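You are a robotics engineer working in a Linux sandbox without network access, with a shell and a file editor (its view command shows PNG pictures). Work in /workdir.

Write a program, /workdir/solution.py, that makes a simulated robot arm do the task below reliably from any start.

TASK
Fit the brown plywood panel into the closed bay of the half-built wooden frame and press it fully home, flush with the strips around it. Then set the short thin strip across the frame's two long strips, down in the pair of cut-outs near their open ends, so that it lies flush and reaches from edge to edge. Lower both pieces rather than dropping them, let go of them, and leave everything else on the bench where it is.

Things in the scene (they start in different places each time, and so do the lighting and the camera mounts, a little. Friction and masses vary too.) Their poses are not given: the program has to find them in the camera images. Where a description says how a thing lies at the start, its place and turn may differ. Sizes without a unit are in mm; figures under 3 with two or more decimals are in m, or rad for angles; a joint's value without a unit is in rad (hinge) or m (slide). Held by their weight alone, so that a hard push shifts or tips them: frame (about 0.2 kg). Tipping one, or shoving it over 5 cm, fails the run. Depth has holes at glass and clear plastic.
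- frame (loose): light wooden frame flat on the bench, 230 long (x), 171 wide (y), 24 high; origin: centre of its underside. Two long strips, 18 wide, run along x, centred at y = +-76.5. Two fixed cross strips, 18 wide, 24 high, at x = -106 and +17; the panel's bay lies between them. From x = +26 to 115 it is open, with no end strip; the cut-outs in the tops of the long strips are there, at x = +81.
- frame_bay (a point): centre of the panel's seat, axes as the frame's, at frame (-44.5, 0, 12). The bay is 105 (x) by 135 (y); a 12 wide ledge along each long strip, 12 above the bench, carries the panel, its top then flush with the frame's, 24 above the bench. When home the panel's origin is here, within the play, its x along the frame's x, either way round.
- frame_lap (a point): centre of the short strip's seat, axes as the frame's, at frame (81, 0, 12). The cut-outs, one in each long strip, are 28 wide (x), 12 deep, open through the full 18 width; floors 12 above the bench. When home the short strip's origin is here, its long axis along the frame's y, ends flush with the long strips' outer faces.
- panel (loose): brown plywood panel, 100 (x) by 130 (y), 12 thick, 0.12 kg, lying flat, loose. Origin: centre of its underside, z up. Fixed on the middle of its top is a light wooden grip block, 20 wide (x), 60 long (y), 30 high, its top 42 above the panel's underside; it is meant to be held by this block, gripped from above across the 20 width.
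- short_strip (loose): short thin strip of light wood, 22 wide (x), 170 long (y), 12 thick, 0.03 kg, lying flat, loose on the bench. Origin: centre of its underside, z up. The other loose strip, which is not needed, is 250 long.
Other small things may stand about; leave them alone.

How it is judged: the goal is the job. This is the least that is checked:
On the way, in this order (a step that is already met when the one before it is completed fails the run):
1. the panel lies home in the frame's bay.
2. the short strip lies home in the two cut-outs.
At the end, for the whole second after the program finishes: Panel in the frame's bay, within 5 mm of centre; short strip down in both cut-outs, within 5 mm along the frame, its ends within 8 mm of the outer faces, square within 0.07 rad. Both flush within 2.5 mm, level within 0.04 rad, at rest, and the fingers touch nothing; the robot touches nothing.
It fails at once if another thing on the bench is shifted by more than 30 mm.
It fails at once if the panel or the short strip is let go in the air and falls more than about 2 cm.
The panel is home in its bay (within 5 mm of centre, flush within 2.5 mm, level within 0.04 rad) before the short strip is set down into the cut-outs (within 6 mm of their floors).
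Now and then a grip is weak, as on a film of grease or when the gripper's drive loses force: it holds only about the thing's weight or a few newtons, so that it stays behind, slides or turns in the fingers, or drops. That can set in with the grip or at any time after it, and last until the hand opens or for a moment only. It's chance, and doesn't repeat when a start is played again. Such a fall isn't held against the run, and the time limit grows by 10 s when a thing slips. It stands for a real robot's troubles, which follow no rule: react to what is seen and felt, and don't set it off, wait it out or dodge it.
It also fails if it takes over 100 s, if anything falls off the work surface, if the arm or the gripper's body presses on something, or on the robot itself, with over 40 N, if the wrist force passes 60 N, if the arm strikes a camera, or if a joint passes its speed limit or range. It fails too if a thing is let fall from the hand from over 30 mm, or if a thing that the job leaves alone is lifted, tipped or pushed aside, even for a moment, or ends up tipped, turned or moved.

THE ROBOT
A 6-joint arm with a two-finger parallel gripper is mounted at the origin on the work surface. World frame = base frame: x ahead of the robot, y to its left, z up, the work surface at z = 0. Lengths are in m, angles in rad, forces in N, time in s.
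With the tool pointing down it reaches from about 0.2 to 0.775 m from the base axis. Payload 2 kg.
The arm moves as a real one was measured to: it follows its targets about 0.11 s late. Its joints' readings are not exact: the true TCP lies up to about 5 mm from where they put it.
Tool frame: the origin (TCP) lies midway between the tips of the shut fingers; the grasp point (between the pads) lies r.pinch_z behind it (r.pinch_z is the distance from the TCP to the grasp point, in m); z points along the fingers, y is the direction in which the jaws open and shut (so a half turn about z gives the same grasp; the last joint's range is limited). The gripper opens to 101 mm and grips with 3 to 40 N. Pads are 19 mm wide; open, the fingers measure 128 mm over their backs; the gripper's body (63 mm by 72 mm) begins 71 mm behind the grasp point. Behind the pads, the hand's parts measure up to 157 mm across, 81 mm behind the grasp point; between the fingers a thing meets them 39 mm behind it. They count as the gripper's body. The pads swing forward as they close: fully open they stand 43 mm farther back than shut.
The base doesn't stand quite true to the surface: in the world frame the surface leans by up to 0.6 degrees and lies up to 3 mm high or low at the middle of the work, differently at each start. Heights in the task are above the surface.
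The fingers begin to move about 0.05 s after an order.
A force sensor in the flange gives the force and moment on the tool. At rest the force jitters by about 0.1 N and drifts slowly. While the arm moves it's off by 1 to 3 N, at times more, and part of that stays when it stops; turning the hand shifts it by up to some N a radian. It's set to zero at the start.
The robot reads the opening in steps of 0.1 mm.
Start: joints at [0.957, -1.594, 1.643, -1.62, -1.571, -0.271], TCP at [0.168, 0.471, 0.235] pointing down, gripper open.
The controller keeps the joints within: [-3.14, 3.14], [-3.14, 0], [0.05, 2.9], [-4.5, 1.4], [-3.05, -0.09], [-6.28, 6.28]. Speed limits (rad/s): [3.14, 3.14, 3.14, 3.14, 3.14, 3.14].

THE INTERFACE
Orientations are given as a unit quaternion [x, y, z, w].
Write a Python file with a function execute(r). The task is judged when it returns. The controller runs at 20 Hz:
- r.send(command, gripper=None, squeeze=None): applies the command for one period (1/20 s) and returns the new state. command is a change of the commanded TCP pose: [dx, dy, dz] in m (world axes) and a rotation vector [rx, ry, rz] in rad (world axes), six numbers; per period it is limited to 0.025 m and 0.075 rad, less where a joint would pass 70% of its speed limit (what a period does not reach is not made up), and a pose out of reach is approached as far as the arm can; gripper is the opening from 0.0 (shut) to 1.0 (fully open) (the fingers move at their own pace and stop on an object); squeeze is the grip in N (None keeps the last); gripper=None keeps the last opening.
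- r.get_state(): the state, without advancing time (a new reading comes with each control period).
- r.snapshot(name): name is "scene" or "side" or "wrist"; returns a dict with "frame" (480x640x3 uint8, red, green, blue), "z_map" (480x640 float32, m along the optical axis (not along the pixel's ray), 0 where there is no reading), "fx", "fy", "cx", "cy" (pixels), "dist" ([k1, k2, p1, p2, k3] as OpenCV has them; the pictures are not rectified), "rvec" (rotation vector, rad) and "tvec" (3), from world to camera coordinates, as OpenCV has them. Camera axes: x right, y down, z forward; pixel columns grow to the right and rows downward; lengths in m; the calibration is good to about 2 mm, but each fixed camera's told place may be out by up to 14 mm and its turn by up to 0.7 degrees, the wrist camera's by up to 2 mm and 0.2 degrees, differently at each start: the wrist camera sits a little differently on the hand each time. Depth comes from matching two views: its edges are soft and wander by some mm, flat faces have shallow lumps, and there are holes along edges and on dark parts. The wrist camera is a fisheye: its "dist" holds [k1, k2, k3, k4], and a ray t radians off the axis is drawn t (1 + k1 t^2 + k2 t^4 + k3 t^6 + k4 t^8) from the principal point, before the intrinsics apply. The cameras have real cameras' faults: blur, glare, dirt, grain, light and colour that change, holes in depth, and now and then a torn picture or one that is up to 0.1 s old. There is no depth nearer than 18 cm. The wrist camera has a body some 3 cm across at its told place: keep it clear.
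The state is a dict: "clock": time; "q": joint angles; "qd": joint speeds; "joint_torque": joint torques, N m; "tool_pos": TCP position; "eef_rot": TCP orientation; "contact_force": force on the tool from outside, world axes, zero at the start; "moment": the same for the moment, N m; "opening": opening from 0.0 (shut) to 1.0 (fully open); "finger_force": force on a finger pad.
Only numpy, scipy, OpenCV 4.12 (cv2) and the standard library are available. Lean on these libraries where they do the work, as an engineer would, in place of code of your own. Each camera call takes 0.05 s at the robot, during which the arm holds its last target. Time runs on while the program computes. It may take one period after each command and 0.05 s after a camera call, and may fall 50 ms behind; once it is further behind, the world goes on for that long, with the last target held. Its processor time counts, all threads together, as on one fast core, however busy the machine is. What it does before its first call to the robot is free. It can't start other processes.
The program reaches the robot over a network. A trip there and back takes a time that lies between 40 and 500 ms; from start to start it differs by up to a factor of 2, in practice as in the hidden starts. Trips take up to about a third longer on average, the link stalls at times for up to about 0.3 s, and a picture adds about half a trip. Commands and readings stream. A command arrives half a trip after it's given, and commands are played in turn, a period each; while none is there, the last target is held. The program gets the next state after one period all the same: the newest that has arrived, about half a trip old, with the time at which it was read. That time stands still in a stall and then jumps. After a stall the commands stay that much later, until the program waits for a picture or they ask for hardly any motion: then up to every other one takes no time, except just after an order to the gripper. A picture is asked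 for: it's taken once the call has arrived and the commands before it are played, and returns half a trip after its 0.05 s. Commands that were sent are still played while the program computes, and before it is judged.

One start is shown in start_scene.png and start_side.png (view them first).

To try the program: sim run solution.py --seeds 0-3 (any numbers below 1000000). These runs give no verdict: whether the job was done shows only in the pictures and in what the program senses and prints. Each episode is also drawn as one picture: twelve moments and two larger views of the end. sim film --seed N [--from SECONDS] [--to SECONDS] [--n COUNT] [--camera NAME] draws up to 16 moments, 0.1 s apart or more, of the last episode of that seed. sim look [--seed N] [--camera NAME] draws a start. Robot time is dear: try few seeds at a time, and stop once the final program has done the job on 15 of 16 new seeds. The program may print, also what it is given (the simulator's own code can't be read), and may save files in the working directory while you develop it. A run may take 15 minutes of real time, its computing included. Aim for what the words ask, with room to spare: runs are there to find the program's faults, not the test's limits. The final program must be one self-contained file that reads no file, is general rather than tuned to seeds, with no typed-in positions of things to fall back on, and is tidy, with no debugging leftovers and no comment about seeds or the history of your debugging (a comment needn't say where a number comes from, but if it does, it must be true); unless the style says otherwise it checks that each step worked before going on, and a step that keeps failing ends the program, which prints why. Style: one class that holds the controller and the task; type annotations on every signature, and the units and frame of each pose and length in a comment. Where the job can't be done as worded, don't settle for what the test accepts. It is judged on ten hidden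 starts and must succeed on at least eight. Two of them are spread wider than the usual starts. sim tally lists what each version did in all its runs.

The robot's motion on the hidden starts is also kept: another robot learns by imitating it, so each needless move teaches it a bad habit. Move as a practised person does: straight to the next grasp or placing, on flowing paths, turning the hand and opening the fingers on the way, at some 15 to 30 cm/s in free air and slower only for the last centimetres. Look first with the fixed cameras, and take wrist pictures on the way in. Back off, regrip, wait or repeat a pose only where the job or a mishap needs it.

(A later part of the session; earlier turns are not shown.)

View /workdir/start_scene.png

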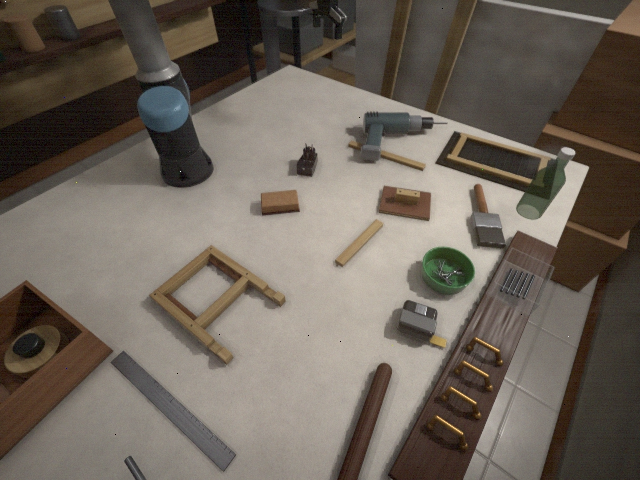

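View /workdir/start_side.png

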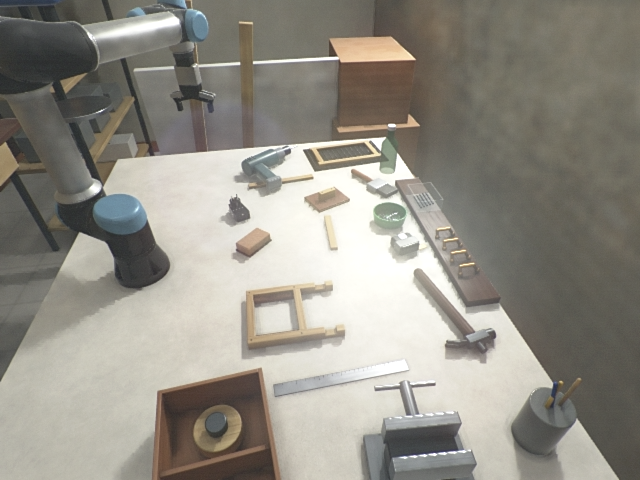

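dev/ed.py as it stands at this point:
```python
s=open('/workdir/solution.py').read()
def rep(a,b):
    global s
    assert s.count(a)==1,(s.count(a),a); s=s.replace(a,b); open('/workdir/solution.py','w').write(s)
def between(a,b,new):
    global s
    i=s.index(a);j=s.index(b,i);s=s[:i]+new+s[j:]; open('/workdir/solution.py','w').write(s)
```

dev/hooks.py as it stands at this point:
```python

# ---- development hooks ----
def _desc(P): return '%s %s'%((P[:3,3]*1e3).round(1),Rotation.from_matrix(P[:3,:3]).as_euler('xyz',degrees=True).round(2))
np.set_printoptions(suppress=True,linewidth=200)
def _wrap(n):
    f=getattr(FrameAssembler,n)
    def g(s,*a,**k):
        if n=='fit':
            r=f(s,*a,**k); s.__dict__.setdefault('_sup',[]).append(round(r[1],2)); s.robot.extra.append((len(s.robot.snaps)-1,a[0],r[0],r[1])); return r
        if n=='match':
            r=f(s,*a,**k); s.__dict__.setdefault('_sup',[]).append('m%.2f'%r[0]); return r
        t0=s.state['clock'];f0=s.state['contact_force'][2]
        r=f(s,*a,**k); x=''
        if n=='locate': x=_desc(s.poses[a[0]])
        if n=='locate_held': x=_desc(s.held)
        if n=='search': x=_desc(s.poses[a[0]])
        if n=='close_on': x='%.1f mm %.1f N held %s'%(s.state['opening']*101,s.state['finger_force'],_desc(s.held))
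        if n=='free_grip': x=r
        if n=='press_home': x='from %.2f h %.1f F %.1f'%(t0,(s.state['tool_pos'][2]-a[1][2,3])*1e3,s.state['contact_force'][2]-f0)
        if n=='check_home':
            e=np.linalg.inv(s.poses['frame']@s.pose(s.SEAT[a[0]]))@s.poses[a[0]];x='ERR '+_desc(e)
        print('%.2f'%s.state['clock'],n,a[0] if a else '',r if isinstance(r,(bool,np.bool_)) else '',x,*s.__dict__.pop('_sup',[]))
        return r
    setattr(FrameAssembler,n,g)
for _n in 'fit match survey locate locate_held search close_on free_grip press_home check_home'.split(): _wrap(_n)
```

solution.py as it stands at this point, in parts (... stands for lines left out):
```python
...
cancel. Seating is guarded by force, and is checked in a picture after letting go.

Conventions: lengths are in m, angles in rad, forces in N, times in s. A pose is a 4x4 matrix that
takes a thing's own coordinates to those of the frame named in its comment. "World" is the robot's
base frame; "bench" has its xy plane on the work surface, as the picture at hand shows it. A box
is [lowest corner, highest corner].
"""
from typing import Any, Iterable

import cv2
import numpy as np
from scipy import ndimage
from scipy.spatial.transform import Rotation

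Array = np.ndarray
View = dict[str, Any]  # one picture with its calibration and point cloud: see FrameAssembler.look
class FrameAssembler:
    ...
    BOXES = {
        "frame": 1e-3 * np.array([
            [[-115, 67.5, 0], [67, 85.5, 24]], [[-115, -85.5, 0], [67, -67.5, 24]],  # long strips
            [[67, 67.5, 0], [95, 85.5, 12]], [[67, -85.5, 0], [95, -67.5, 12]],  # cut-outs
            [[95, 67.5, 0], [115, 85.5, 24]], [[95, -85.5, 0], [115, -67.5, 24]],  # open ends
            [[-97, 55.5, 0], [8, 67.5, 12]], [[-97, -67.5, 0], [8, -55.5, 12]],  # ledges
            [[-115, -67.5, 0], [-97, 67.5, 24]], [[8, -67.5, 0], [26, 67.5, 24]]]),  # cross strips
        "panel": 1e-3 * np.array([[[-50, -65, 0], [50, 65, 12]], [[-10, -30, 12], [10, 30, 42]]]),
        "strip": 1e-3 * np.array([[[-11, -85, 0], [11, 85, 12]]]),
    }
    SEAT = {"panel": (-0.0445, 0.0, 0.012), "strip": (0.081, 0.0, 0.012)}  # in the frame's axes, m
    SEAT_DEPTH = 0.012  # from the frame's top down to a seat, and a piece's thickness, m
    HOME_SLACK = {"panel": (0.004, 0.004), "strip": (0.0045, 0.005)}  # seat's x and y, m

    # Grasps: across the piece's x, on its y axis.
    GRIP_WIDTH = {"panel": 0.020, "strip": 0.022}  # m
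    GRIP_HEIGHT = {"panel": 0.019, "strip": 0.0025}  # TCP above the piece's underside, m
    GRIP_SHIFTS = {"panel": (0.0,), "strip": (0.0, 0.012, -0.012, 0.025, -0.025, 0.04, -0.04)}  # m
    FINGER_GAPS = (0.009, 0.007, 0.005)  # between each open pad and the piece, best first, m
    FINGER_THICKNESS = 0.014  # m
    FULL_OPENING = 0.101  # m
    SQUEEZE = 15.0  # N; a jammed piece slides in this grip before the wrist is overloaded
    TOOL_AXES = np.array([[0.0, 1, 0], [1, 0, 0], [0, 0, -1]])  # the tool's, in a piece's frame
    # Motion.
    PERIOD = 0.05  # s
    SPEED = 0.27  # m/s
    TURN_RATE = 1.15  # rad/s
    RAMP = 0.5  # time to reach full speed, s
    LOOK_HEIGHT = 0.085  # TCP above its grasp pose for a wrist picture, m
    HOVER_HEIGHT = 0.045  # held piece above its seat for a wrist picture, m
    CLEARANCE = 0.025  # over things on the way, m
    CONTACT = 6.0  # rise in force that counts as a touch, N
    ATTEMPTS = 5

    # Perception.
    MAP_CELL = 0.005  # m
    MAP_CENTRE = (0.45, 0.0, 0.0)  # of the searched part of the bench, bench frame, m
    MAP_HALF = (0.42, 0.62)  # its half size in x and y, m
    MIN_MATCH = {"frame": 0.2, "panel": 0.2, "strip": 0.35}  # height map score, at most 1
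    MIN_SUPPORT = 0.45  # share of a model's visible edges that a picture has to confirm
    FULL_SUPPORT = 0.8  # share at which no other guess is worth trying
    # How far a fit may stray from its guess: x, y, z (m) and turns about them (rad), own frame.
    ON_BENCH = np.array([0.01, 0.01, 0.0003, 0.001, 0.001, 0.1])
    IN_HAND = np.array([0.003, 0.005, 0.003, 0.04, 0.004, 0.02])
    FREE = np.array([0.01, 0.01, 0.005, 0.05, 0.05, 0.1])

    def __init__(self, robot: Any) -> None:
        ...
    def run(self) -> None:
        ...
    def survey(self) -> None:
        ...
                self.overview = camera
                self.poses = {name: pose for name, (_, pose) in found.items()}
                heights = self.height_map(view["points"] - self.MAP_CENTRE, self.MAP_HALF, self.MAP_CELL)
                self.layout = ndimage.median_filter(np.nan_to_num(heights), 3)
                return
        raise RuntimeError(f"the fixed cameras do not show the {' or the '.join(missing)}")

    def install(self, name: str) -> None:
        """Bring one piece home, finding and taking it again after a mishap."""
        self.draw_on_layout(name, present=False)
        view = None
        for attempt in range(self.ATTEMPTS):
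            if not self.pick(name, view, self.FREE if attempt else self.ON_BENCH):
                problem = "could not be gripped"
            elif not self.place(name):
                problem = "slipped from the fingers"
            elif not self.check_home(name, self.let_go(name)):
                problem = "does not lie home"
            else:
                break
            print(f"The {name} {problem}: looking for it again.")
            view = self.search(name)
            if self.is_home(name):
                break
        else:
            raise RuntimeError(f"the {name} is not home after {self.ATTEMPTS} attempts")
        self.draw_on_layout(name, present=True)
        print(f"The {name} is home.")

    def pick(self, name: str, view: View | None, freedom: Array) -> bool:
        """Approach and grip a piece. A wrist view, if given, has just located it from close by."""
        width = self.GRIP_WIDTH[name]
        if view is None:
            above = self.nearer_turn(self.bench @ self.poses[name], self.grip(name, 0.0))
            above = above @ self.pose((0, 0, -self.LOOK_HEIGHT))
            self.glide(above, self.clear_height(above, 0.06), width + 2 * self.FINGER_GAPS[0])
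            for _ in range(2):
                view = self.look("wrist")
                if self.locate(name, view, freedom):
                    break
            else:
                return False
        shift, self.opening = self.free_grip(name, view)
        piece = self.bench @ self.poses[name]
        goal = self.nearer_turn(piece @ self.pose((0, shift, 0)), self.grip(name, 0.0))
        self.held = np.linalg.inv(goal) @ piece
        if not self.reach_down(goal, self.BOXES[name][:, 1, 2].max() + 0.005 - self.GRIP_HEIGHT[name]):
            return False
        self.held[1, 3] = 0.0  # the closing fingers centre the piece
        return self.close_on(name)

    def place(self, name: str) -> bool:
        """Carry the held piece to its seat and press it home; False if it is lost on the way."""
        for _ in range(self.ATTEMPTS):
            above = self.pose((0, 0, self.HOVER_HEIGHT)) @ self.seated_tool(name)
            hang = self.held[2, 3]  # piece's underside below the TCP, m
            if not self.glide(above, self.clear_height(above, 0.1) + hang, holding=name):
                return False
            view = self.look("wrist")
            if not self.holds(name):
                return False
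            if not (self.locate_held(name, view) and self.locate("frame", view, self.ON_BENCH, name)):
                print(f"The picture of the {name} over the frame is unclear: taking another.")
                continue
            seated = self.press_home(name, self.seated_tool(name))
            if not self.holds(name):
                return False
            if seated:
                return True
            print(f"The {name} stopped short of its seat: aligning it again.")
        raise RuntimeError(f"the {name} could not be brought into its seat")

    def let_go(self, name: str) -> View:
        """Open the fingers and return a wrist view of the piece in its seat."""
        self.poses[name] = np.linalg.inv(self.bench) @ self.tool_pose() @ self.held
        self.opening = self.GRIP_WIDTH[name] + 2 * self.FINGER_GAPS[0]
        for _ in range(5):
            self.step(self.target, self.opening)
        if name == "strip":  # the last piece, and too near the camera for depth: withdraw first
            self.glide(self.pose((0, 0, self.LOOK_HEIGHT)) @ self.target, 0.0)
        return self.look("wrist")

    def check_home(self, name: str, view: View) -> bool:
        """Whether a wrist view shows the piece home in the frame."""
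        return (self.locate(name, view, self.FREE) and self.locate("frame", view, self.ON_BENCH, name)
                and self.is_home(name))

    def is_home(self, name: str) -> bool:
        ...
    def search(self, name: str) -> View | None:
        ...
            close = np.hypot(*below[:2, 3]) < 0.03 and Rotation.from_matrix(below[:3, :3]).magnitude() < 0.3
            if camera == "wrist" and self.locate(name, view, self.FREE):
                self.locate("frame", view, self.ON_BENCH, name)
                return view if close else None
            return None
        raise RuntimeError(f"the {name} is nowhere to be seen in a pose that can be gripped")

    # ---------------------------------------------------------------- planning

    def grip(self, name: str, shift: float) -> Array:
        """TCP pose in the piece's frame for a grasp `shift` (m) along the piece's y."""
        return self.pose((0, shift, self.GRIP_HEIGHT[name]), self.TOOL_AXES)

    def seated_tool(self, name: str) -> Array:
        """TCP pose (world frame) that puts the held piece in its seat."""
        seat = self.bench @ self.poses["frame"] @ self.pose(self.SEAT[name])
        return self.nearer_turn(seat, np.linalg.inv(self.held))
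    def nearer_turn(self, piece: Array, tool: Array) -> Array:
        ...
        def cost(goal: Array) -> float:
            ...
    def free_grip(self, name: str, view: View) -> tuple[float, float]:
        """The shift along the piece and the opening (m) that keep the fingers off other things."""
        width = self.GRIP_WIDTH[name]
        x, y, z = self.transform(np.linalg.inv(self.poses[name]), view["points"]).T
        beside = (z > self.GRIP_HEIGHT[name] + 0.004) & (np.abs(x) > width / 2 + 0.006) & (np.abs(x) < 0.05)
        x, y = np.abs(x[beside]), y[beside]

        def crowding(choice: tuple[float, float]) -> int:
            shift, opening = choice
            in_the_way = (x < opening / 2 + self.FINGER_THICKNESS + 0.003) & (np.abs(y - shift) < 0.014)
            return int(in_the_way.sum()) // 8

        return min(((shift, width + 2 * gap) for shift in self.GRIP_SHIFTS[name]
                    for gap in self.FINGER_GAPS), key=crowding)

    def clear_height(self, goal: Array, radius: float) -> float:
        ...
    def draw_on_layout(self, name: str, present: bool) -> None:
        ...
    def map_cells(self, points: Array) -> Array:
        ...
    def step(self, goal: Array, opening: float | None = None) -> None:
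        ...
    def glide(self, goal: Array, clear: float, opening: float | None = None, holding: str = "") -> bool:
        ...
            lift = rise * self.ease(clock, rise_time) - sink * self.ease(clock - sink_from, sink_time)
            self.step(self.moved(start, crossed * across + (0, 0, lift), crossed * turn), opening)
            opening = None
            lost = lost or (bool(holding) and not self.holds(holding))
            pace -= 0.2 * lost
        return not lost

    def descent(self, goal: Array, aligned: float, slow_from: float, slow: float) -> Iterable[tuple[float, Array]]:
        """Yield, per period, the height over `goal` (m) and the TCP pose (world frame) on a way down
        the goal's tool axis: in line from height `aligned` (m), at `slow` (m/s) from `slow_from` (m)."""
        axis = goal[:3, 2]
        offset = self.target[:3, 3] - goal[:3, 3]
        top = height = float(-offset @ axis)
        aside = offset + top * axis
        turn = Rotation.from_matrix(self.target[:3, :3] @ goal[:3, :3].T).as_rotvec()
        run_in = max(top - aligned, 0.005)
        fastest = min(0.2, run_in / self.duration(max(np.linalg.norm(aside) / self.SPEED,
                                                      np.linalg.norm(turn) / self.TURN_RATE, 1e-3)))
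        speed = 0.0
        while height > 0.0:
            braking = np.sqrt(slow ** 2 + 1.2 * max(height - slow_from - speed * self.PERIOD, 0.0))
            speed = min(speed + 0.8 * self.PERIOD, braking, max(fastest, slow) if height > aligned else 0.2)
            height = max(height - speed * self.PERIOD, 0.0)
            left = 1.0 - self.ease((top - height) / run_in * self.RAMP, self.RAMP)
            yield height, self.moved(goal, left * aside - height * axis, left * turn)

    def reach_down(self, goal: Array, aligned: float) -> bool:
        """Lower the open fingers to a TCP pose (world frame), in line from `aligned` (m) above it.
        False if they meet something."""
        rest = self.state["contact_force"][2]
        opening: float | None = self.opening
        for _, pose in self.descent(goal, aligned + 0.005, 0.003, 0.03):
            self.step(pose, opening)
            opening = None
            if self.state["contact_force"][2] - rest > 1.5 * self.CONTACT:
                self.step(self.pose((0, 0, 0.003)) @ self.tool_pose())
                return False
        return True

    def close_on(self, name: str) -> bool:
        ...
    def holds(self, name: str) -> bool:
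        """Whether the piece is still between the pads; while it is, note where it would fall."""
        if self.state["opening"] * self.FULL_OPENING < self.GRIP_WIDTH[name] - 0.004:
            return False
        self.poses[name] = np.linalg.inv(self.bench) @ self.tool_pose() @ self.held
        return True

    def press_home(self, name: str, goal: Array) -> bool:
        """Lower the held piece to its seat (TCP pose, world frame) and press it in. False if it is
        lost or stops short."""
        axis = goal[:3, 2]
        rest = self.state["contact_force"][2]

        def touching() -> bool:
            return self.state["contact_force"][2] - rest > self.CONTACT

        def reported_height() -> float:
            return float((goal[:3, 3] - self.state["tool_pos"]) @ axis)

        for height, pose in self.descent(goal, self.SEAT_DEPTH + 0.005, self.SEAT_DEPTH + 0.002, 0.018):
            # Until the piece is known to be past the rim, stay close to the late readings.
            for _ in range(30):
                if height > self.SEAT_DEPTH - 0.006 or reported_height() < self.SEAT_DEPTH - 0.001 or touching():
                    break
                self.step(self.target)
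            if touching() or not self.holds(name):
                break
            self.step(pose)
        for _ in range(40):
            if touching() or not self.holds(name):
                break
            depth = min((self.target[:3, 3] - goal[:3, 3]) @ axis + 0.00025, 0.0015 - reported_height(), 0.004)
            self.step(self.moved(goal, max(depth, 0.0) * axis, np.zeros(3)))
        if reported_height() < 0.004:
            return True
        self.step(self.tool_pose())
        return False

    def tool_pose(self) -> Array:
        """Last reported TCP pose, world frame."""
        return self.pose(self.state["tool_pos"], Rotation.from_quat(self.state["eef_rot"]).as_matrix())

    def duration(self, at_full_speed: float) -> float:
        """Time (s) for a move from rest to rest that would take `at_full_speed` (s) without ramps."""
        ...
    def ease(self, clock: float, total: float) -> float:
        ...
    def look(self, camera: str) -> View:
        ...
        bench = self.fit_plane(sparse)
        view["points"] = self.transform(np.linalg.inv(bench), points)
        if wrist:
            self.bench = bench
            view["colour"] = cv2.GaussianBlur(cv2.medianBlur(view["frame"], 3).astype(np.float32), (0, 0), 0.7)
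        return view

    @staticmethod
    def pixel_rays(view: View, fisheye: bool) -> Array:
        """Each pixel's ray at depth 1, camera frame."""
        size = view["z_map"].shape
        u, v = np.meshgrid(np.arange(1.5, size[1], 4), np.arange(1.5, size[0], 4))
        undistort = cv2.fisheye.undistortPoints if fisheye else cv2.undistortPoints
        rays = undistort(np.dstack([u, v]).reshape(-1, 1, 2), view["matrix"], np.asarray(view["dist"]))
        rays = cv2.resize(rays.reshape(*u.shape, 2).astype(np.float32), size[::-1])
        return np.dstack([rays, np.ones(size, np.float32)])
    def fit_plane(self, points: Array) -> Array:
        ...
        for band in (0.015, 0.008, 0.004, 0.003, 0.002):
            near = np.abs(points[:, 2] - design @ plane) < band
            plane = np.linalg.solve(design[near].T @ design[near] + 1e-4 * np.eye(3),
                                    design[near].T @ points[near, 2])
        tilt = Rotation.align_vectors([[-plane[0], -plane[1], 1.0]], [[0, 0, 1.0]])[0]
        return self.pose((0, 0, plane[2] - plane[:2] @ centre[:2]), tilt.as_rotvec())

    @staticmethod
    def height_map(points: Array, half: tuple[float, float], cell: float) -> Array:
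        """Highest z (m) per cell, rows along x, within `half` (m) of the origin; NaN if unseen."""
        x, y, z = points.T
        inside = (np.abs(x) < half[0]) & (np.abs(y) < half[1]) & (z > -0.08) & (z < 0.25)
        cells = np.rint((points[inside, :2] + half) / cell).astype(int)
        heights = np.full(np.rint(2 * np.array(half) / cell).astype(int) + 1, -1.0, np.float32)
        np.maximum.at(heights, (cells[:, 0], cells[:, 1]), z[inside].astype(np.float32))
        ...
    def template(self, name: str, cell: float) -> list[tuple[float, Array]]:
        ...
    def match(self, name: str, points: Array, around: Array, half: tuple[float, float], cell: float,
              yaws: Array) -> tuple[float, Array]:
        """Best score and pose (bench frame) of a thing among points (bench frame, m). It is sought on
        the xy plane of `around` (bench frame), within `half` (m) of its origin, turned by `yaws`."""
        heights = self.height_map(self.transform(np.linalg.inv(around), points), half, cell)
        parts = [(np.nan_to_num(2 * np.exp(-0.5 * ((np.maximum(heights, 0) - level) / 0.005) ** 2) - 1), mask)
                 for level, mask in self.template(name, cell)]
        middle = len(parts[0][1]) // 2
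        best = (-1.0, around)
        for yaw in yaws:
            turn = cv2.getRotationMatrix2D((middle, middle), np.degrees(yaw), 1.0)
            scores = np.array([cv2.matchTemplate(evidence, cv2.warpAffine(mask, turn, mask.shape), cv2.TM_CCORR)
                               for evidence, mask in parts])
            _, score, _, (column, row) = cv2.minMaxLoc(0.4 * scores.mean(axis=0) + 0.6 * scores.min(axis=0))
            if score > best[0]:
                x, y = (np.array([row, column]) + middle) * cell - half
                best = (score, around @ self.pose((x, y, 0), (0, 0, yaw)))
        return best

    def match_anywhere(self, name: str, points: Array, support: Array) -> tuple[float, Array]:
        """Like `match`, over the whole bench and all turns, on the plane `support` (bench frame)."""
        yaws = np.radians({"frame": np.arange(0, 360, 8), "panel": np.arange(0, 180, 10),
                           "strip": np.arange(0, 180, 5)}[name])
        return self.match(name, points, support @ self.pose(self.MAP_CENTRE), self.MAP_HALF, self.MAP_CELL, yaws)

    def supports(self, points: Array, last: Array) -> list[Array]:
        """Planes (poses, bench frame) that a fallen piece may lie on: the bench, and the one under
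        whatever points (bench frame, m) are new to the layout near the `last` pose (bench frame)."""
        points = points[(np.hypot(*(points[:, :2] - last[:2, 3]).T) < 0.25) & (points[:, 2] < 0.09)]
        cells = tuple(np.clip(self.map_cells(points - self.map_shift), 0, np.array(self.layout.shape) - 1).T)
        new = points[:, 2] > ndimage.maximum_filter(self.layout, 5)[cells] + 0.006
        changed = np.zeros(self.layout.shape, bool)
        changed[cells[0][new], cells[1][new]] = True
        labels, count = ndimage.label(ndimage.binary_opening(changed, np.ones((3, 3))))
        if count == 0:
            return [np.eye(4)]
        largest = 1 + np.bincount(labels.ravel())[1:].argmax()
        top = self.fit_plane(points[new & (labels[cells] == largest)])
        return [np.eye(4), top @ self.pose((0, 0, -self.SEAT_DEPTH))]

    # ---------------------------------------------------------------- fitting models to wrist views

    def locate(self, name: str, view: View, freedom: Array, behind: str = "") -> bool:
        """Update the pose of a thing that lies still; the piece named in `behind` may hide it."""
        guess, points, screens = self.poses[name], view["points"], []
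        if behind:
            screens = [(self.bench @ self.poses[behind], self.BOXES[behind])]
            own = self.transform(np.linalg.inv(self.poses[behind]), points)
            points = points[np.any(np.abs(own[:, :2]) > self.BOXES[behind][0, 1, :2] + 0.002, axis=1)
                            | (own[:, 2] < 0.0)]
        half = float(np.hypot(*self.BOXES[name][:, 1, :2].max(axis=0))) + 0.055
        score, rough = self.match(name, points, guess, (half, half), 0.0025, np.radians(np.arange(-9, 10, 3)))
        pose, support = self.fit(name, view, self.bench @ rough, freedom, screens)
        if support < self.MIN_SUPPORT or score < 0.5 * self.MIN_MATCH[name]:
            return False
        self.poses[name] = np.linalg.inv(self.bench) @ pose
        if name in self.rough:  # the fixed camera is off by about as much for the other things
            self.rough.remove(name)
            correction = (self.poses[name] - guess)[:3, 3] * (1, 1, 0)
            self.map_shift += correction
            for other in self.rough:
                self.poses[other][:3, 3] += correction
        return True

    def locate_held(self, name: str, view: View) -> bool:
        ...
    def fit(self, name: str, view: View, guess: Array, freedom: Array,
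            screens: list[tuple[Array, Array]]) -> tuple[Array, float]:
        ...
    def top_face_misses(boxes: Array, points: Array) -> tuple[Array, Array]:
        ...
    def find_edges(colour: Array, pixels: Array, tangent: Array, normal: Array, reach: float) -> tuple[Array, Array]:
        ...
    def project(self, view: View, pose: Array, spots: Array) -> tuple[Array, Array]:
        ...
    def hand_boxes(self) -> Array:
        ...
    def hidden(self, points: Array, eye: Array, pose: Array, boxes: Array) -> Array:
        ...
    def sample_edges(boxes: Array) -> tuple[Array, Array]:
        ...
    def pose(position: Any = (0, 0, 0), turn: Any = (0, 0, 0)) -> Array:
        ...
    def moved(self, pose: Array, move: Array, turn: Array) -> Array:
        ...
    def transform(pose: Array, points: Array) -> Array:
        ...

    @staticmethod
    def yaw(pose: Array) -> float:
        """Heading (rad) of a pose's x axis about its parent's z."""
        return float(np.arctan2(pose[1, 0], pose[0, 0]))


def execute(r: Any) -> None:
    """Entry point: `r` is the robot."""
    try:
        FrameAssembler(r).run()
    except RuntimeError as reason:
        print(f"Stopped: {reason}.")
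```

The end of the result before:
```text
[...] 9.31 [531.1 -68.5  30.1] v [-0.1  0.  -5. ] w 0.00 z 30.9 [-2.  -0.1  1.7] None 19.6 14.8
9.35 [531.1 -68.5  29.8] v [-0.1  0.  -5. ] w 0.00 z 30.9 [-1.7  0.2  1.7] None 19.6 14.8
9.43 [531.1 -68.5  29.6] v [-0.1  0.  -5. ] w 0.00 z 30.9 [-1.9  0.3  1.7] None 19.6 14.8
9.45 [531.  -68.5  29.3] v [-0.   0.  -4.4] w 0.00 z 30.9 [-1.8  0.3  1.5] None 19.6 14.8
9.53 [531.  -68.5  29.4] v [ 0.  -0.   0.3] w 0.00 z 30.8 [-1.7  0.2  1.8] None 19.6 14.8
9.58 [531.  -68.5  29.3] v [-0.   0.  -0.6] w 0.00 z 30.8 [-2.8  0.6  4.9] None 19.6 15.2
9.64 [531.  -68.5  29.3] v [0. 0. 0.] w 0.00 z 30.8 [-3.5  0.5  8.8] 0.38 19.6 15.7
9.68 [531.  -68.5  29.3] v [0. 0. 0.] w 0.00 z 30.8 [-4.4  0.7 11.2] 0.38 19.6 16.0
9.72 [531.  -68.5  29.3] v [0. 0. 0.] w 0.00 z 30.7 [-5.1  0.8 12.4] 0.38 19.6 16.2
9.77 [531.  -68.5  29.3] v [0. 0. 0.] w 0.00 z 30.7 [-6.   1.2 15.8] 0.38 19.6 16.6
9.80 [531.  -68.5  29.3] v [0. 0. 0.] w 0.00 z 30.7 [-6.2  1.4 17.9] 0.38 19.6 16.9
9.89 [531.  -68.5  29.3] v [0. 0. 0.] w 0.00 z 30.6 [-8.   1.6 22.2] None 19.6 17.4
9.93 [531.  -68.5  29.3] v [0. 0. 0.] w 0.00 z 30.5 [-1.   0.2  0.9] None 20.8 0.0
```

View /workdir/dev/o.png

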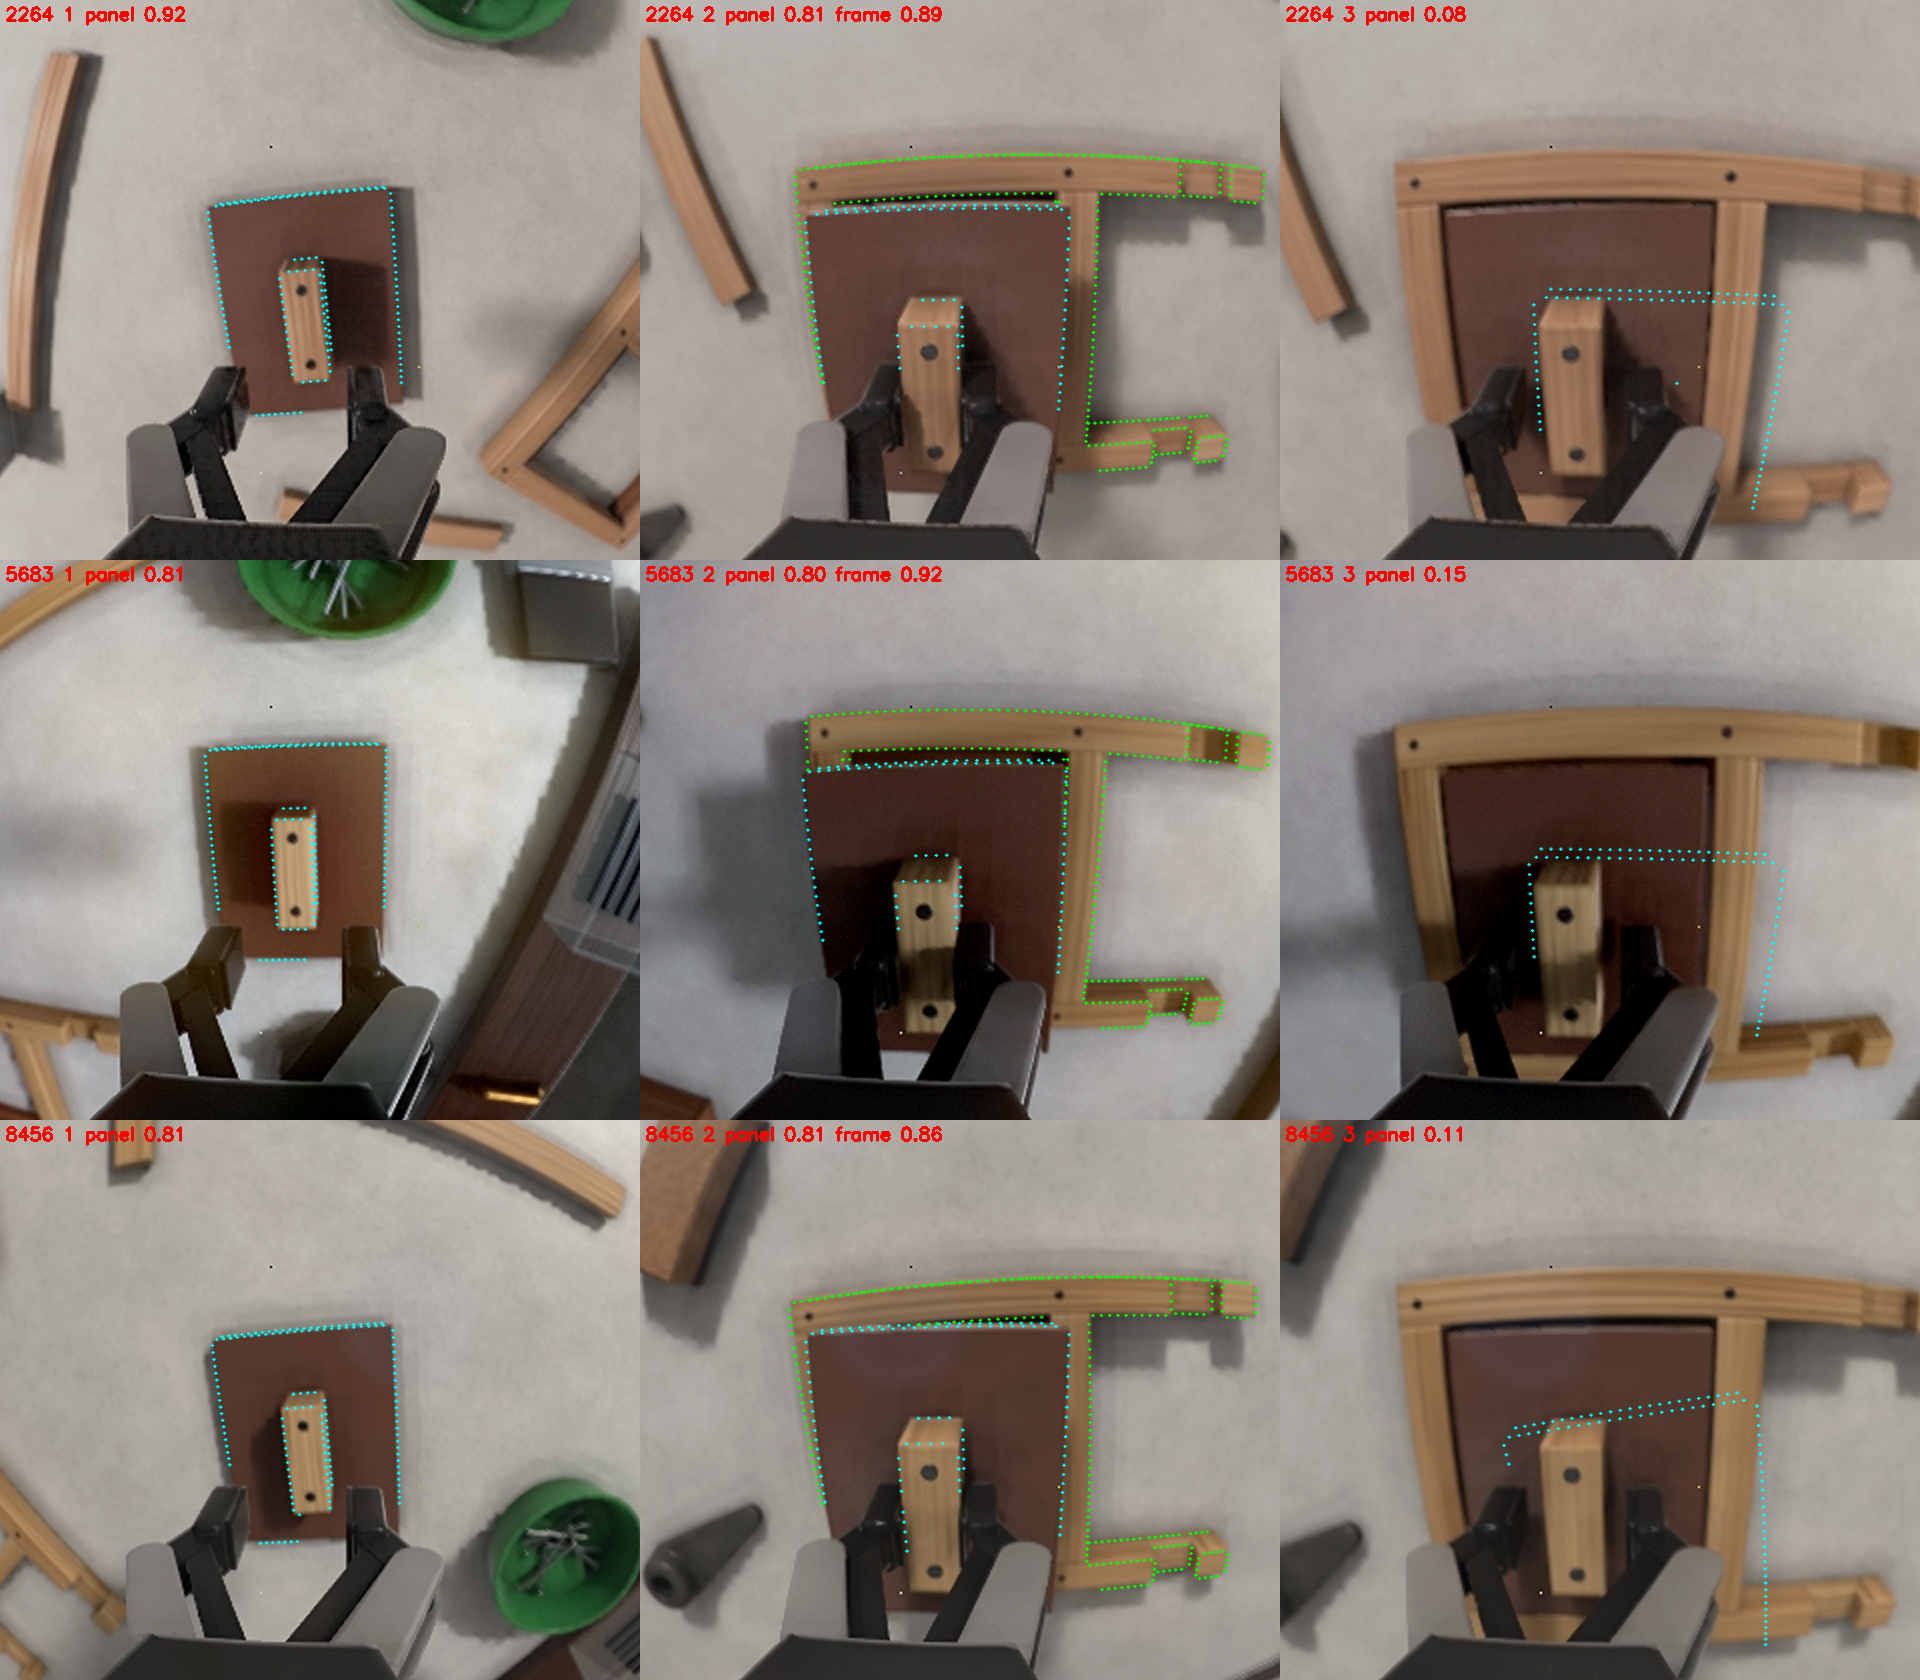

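```bash
cd /workdir; python3 - <<'E'
import sys;sys.path.insert(0,'dev')
from ed import *
between('    def install(','    def pick(','''    def install(self, name: str) -> None:
        """Bring one piece home, finding and taking it again after a mishap."""
        self.draw_on_layout(name, present=False)
        view = None
        for attempt in range(self.ATTEMPTS):
            if not self.pick(name, view, self.FREE if attempt else self.ON_BENCH):
                problem = "could not be gripped"
            elif not self.place(name):
                problem = "slipped from the fingers"
            elif not self.lies_home(name, self.let_go(name)):
                problem = "does not lie home"
            else:
                break
            print(f"The {name} {problem}: looking for it again.")
            view = self.look_over(name, "wrist", self.SEARCH_HEIGHTS[0])
            if self.lies_home(name, view):
                break
            view = self.search(name, view)
        else:
            raise RuntimeError(f"the {name} is not home after {self.ATTEMPTS} attempts")
        self.draw_on_layout(name, present=True)
        print(f"The {name} is home.")

''')
rep('self.locate("frame", view, self.ON_BENCH, name)):\n','self.locate("frame", view, self.ON_BENCH)):\n')
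rep('''        self.poses[name] = np.linalg.inv(self.bench) @ self.tool_pose() @ self.held
        self.opening = self.GRIP''','''        self.opening = self.GRIP''')
between('    def check_home(','    # ---------------------------------------------------------------- planning','''    def lies_home(self, name: str, view: View) -> bool:
        """Whether a wrist view shows the piece in its seat, flush with the frame."""
        far = np.hypot(*(self.poses["frame"] - view["tool"])[:2, 3]) > 0.2
        if far or not self.locate("frame", view, self.ON_BENCH):
            return False
        seat = self.poses["frame"] @ self.pose(self.SEAT[name])
        _, rise = self.top_face_misses(self.BOXES[name], self.transform(np.linalg.inv(seat), view["points"]))
        if len(rise) < 200 or np.percentile(np.abs(rise), 80) > self.FLUSH:
            return False
        self.poses[name] = seat
        if name == "panel":  # it can only be flush inside the bay, whereas the strip can stick out
            return True
        return (self.locate(name, view, self.FREE)
                and abs((np.linalg.inv(seat) @ self.poses[name])[1, 3]) < self.END_SLACK)

    def look_over(self, name: str, camera: str, height: float) -> View:
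        """Take a picture with the open hand `height` (m) over where a piece was last known to be."""
        last = self.poses[name]
        spot = self.bench @ self.pose((*last[:2, 3], height), (0, 0, np.arctan2(last[1, 0], last[0, 0])))
        above = self.nearer_turn(spot, self.pose(turn=self.TOOL_AXES))
        self.glide(above, self.clear_height(above, 0.06), self.opening)
        return self.look(camera)

    def search(self, name: str, view: View) -> View | None:
        """Find a piece after a mishap, flat or leaning, starting with a wrist view over it. Return
        that view if it will do to grip the piece by."""
        if self.find_fallen(name, view["points"]):
            below = np.linalg.inv(self.nearer_turn(self.bench @ self.poses[name], self.grip(name))) @ self.target
            in_line = np.hypot(*below[:2, 3]) < 0.03 and Rotation.from_matrix(below[:3, :3]).magnitude() < 0.3
            return view if in_line and self.locate(name, view, self.FREE) else None
        for camera, shift in (("wrist", 0.0), (self.overview, self.map_shift)):
            if self.find_fallen(name, self.look_over(name, camera, self.SEARCH_HEIGHTS[1])["points"] + shift):
                return None
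        raise RuntimeError(f"the {name} is nowhere to be seen in a pose that can be gripped")

''')
rep('''    def grip(self, name: str, shift: float) -> Array:
        """TCP pose in the piece's frame for a grasp `shift` (m) along the piece's y."""
        return self.pose((0, shift, self.GRIP_HEIGHT[name]), self.TOOL_AXES)''','''    def grip(self, name: str) -> Array:
        """TCP pose for a grasp at the piece's middle, piece's frame."""
        return self.pose((0, 0, self.GRIP_HEIGHT[name]), self.TOOL_AXES)''')
rep("self.poses[name], self.grip(name, 0.0))\n","self.poses[name], self.grip(name))\n")
rep("self.grip(name, 0.0))","self.grip(name))")
rep('''    HOME_SLACK = {"panel": (0.004, 0.004), "strip": (0.0045, 0.005)}  # seat's x and y, m
''','''    FLUSH = 0.0025  # allowed between a seated piece's top and the frame's, m
    END_SLACK = 0.005  # allowed between the seated strip's ends and the frame's outer faces, m
''')
rep("    CLEARANCE =","    SEARCH_HEIGHTS = (0.1, 0.2)  # TCP above the bench when looking for a lost piece, m\n    CLEARANCE =")
rep("    ATTEMPTS = 5","    LEAD = 0.0065  # of the command over the late readings while a piece may jam, m\n    PRESS = 0.0012  # of the command beyond the seat, m\n    ATTEMPTS = 5")
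rep("beside = (z > self.GRIP_HEIGHT[name] + 0.004) & (np.abs(x) > width / 2 + 0.006) & (np.abs(x) < 0.05)",
    "beside = (z > self.GRIP_HEIGHT[name] + 0.004) & (z < 0.07) & (np.abs(x) > width / 2 + 0.008)")
between('    def press_home(','    def tool_pose(','''    def press_home(self, name: str, goal: Array) -> bool:
        """Lower the held piece to its seat (TCP pose, world frame) and press it in. False if it is
        lost or stops short."""
        axis = goal[:3, 2]
        rest = self.state["contact_force"][2]

        def free() -> bool:
            return self.holds(name) and self.state["contact_force"][2] - rest < self.CONTACT

        def reported_height() -> float:
            return float((goal[:3, 3] - self.state["tool_pos"]) @ axis)

        height = self.SEAT_DEPTH + 0.002  # commanded, over the goal, m
        for pose in self.descent(goal @ self.pose((0, 0, -height)), 0.003, 0.0, 0.02):
            if free():
                self.step(pose)
        for _ in range(100):
            if not free() or reported_height() < -0.003:
                break
            lead = min(reported_height(), self.SEAT_DEPTH) - height
            height -= np.clip((self.LEAD - lead) / 2, 0.0, 0.001)
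            height = max(height, min(reported_height(), 0.0) - self.PRESS)
            self.step(goal @ self.pose((0, 0, -height)))
        if reported_height() < 0.004:
            return True
        self.step(self.tool_pose())
        return False

''')
rep('''-> Iterable[tuple[float, Array]]:
        """Yield, per period, the height over `goal` (m) and the TCP pose (world frame) on a way down
        the goal's tool axis: in line from height `aligned` (m), at `slow` (m/s) from `slow_from` (m)."""''','''-> Iterator[Array]:
        """Yield a TCP pose per period on a way down the tool axis of `goal` (all world frame): in
        line from `aligned` (m) above it, and at `slow` (m/s) from `slow_from` (m) above it."""''')
rep("import Any, Iterable","import Any, Iterator")
rep("yield height, self.moved","yield self.moved")
rep("for _, pose in self.descent(goal, aligned","for pose in self.descent(goal, aligned")
rep('''            _, score, _, (column, row) = cv2.minMaxLoc(0.4 * scores.mean(axis=0) + 0.6 * scores.min(axis=0))''',
'''            _, score, _, (column, row) = cv2.minMaxLoc((1 - strict) * scores.mean(axis=0) + strict * scores.min(axis=0))''')
rep('''        best = (-1.0, around)
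''','''        strict = 0.6 if name == "strip" else 0.0  # weight of the part that fits worst
        best = (-1.0, around)
''')
between('    def supports(','    # ---------------------------------------------------------------- fitting','''    def find_fallen(self, name: str, points: Array) -> bool:
        """Update a fallen piece's pose from points (bench frame, m). It is sought flat on the bench,
        and on the plane of the largest patch that is new to the layout."""
        hits = [self.match_anywhere(name, points, np.eye(4))]
        points = points[(np.hypot(*(points[:, :2] - self.poses[name][:2, 3]).T) < 0.25) & (points[:, 2] < 0.09)]
        cells = tuple(np.clip(self.map_cells(points - self.map_shift), 0, np.array(self.layout.shape) - 1).T)
        new = points[:, 2] > ndimage.maximum_filter(self.layout, 5)[cells] + 0.006
        changed = np.zeros(self.layout.shape, bool)
        changed[cells[0][new], cells[1][new]] = True
        labels, count = ndimage.label(ndimage.binary_opening(changed, np.ones((3, 3))))
        if count:
            largest = 1 + np.bincount(labels.ravel())[1:].argmax()
            top = self.fit_plane(points[new & (labels[cells] == largest)])
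            hits.append(self.match_anywhere(name, points, top @ self.pose((0, 0, -self.SEAT_DEPTH))))
        score, pose = max(hits, key=lambda hit: hit[0])
        if score < self.MIN_MATCH[name]:
            return False
        self.poses[name] = pose
        return True

''')
between('    def locate(','        half = float(np.hypot','''    def locate(self, name: str, view: View, freedom: Array) -> bool:
        """Update the pose of a thing that lies still, from near where it is known to be."""
        guess, points = self.poses[name], view["points"]
        others = [other for other in self.BOXES if other != name and other not in self.rough]
        screens = [(self.bench @ self.poses[other], self.BOXES[other]) for other in others]
        for piece in others if name == "frame" else ():
            own = self.transform(np.linalg.inv(self.poses[piece]), points)
            points = points[np.any(np.abs(own[:, :2]) > self.BOXES[piece][0, 1, :2] + 0.002, axis=1)
                            | (own[:, 2] < 0.0)]
''')
between('''
    @staticmethod
    def yaw(''','''

def execute''','')
rep("FULL_SUPPORT = 0.8 ","FULL_SUPPORT = 0.75")
E
sed -i 's/a.yaw(P)/np.arctan2(P[1,0],P[0,0])/' dev/t1.py dev/t2.py; sed -i '/^d=pickle/,$d' dev/t1.py; OMP_NUM_THREADS=1 python3 dev/t1.py
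python3 - <<'E'
s=open('/workdir/dev/hooks.py').read()
s=s.replace("check_home","lies_home").replace("locate_held search","locate_held find_fallen search")
s=s.replace("x='ERR '+_desc(e)","x='ERR '+_desc(e); _,ri=s.top_face_misses(s.BOXES[a[0]],s.transform(np.linalg.inv(s.poses['frame']@s.pose(s.SEAT[a[0]])),a[1]['points'])); x+=' n %d'%len(ri)+(' med %.1f p80 %.1f'%(np.median(ri)*1e3,np.percentile(abs(ri),80)*1e3) if len(ri) else '')")
open('/workdir/dev/hooks.py','w').write(s)
E
```

```text
0 scen  | [ 0.57 -0.08] -16 0.56 (0.15) | [0.55  0.175] 110 0.65 (0.28) | [0.41 0.07] 5 0.80 (0.40) 0.34
0 side  | [ 0.57 -0.08] -16 0.43 (0.12) | [0.55 0.18] 120 0.30 (0.19) | [0.41 0.07] 5 0.46 (0.27) 0.66
1 scen  | [ 0.535 -0.19 ] 16 0.57 (0.14) | [0.715 0.085] 20 0.68 (0.29) | [0.51 0.2 ] 125 0.74 (0.39) 0.33
1 side  | [ 0.535 -0.195] 16 0.49 (0.12) | [0.715 0.08 ] 20 0.40 (0.24) | [0.5   0.195] 125 0.53 (0.27) 0.66
2 scen  | [ 0.44  -0.145] -16 0.52 (0.13) | [0.6   0.115] 40 0.70 (0.28) | [0.355 0.25 ] 35 0.67 (0.42) 0.36
2 side  | [ 0.46  -0.145] -16 0.43 (0.10) | [0.615 0.12 ] 40 0.38 (0.21) | [0.37  0.255] 35 0.47 (0.34) 0.7
3 scen  | [ 0.445 -0.225] 0 0.57 (0.13) | [0.6  0.07] 100 0.72 (0.30) | [0.37  0.215] 150 0.69 (0.40) 0.36
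3 side  | [ 0.455 -0.22 ] 0 0.47 (0.11) | [0.615 0.07 ] 100 0.46 (0.22) | [0.385 0.22 ] 150 0.50 (0.28) 0.69
4 scen  | [ 0.535 -0.165] -16 0.55 (0.14) | [0.645 0.255] 90 0.66 (0.27) | [0.44 0.11] 165 0.82 (0.40) 0.36
4 side  | [ 0.54  -0.165] -16 0.40 (0.10) | [0.65 0.25] 100 0.24 (0.16) | [0.44 0.11] 165 0.59 (0.25) 0.69
5 scen  | [ 0.59 -0.24] -8 0.61 (0.13) | [0.43  0.245] 20 0.61 (0.27) | [0.66  0.185] 70 0.72 (0.43) 0.33
5 side  | [ 0.585 -0.24 ] -8 0.47 (0.10) | [0.43 0.25] 20 0.32 (0.19) | [0.655 0.185] 75 0.40 (0.26) 0.66
6 scen  | [ 0.53 -0.19] 0 0.54 (0.15) | [0.61  0.075] 70 0.73 (0.29) | [0.645 0.26 ] 65 0.79 (0.43) 0.33
6 side  | [ 0.535 -0.185] 0 0.39 (0.10) | [0.62 0.08] 80 0.31 (0.23) | [0.67  0.265] 70 0.31 (0.30) 0.66
7 scen  | [ 0.565 -0.095] -8 0.56 (0.13) | [0.595 0.1  ] 120 0.65 (0.27) | [0.435 0.08 ] 150 0.80 (0.45) 0.34
7 side  | [ 0.565 -0.095] -8 0.43 (0.09) | [0.595 0.105] 120 0.41 (0.18) | [0.435 0.08 ] 150 0.48 (0.29) 0.66
8 scen  | [ 0.56 -0.21] 0 0.64 (0.14) | [0.48 0.26] 80 0.60 (0.28) | [0.665 0.225] 65 0.70 (0.42) 0.34
8 side  | [ 0.55  -0.225] 0 0.50 (0.12) | [0.47  0.245] 80 0.40 (0.17) | [0.645 0.22 ] 55 0.40 (0.23) 0.65
9 scen  | [ 0.47  -0.105] 8 0.60 (0.14) | [0.515 0.245] 100 0.64 (0.27) | [0.665 0.08 ] 160 0.83 (0.40) 0.32
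9 side  | [ 0.475 -0.105] 8 0.43 (0.11) | [0.515 0.245] 100 0.29 (0.19) | [0.66  0.085] 160 0.58 (0.25) 0.65
10 scen  | [ 0.515 -0.185] -8 0.53 (0.14) | [0.58 0.29] 40 0.64 (0.27) | [0.49  0.075] 105 0.83 (0.31) 0.33
10 side  | [ 0.505 -0.18 ] -8 0.45 (0.11) | [0.57  0.295] 40 0.33 (0.16) | [0.485 0.085] 110 0.56 (0.26) 0.66
11 scen  | [ 0.46  -0.215] -16 0.60 (0.14) | [0.335 0.245] 40 0.55 (0.25) | [0.56 0.06] 115 0.82 (0.37) 0.33
11 side  | [ 0.475 -0.21 ] -16 0.48 (0.10) | [0.355 0.25 ] 30 0.34 (0.20) | [0.57  0.065] 115 0.56 (0.27) 0.68
```

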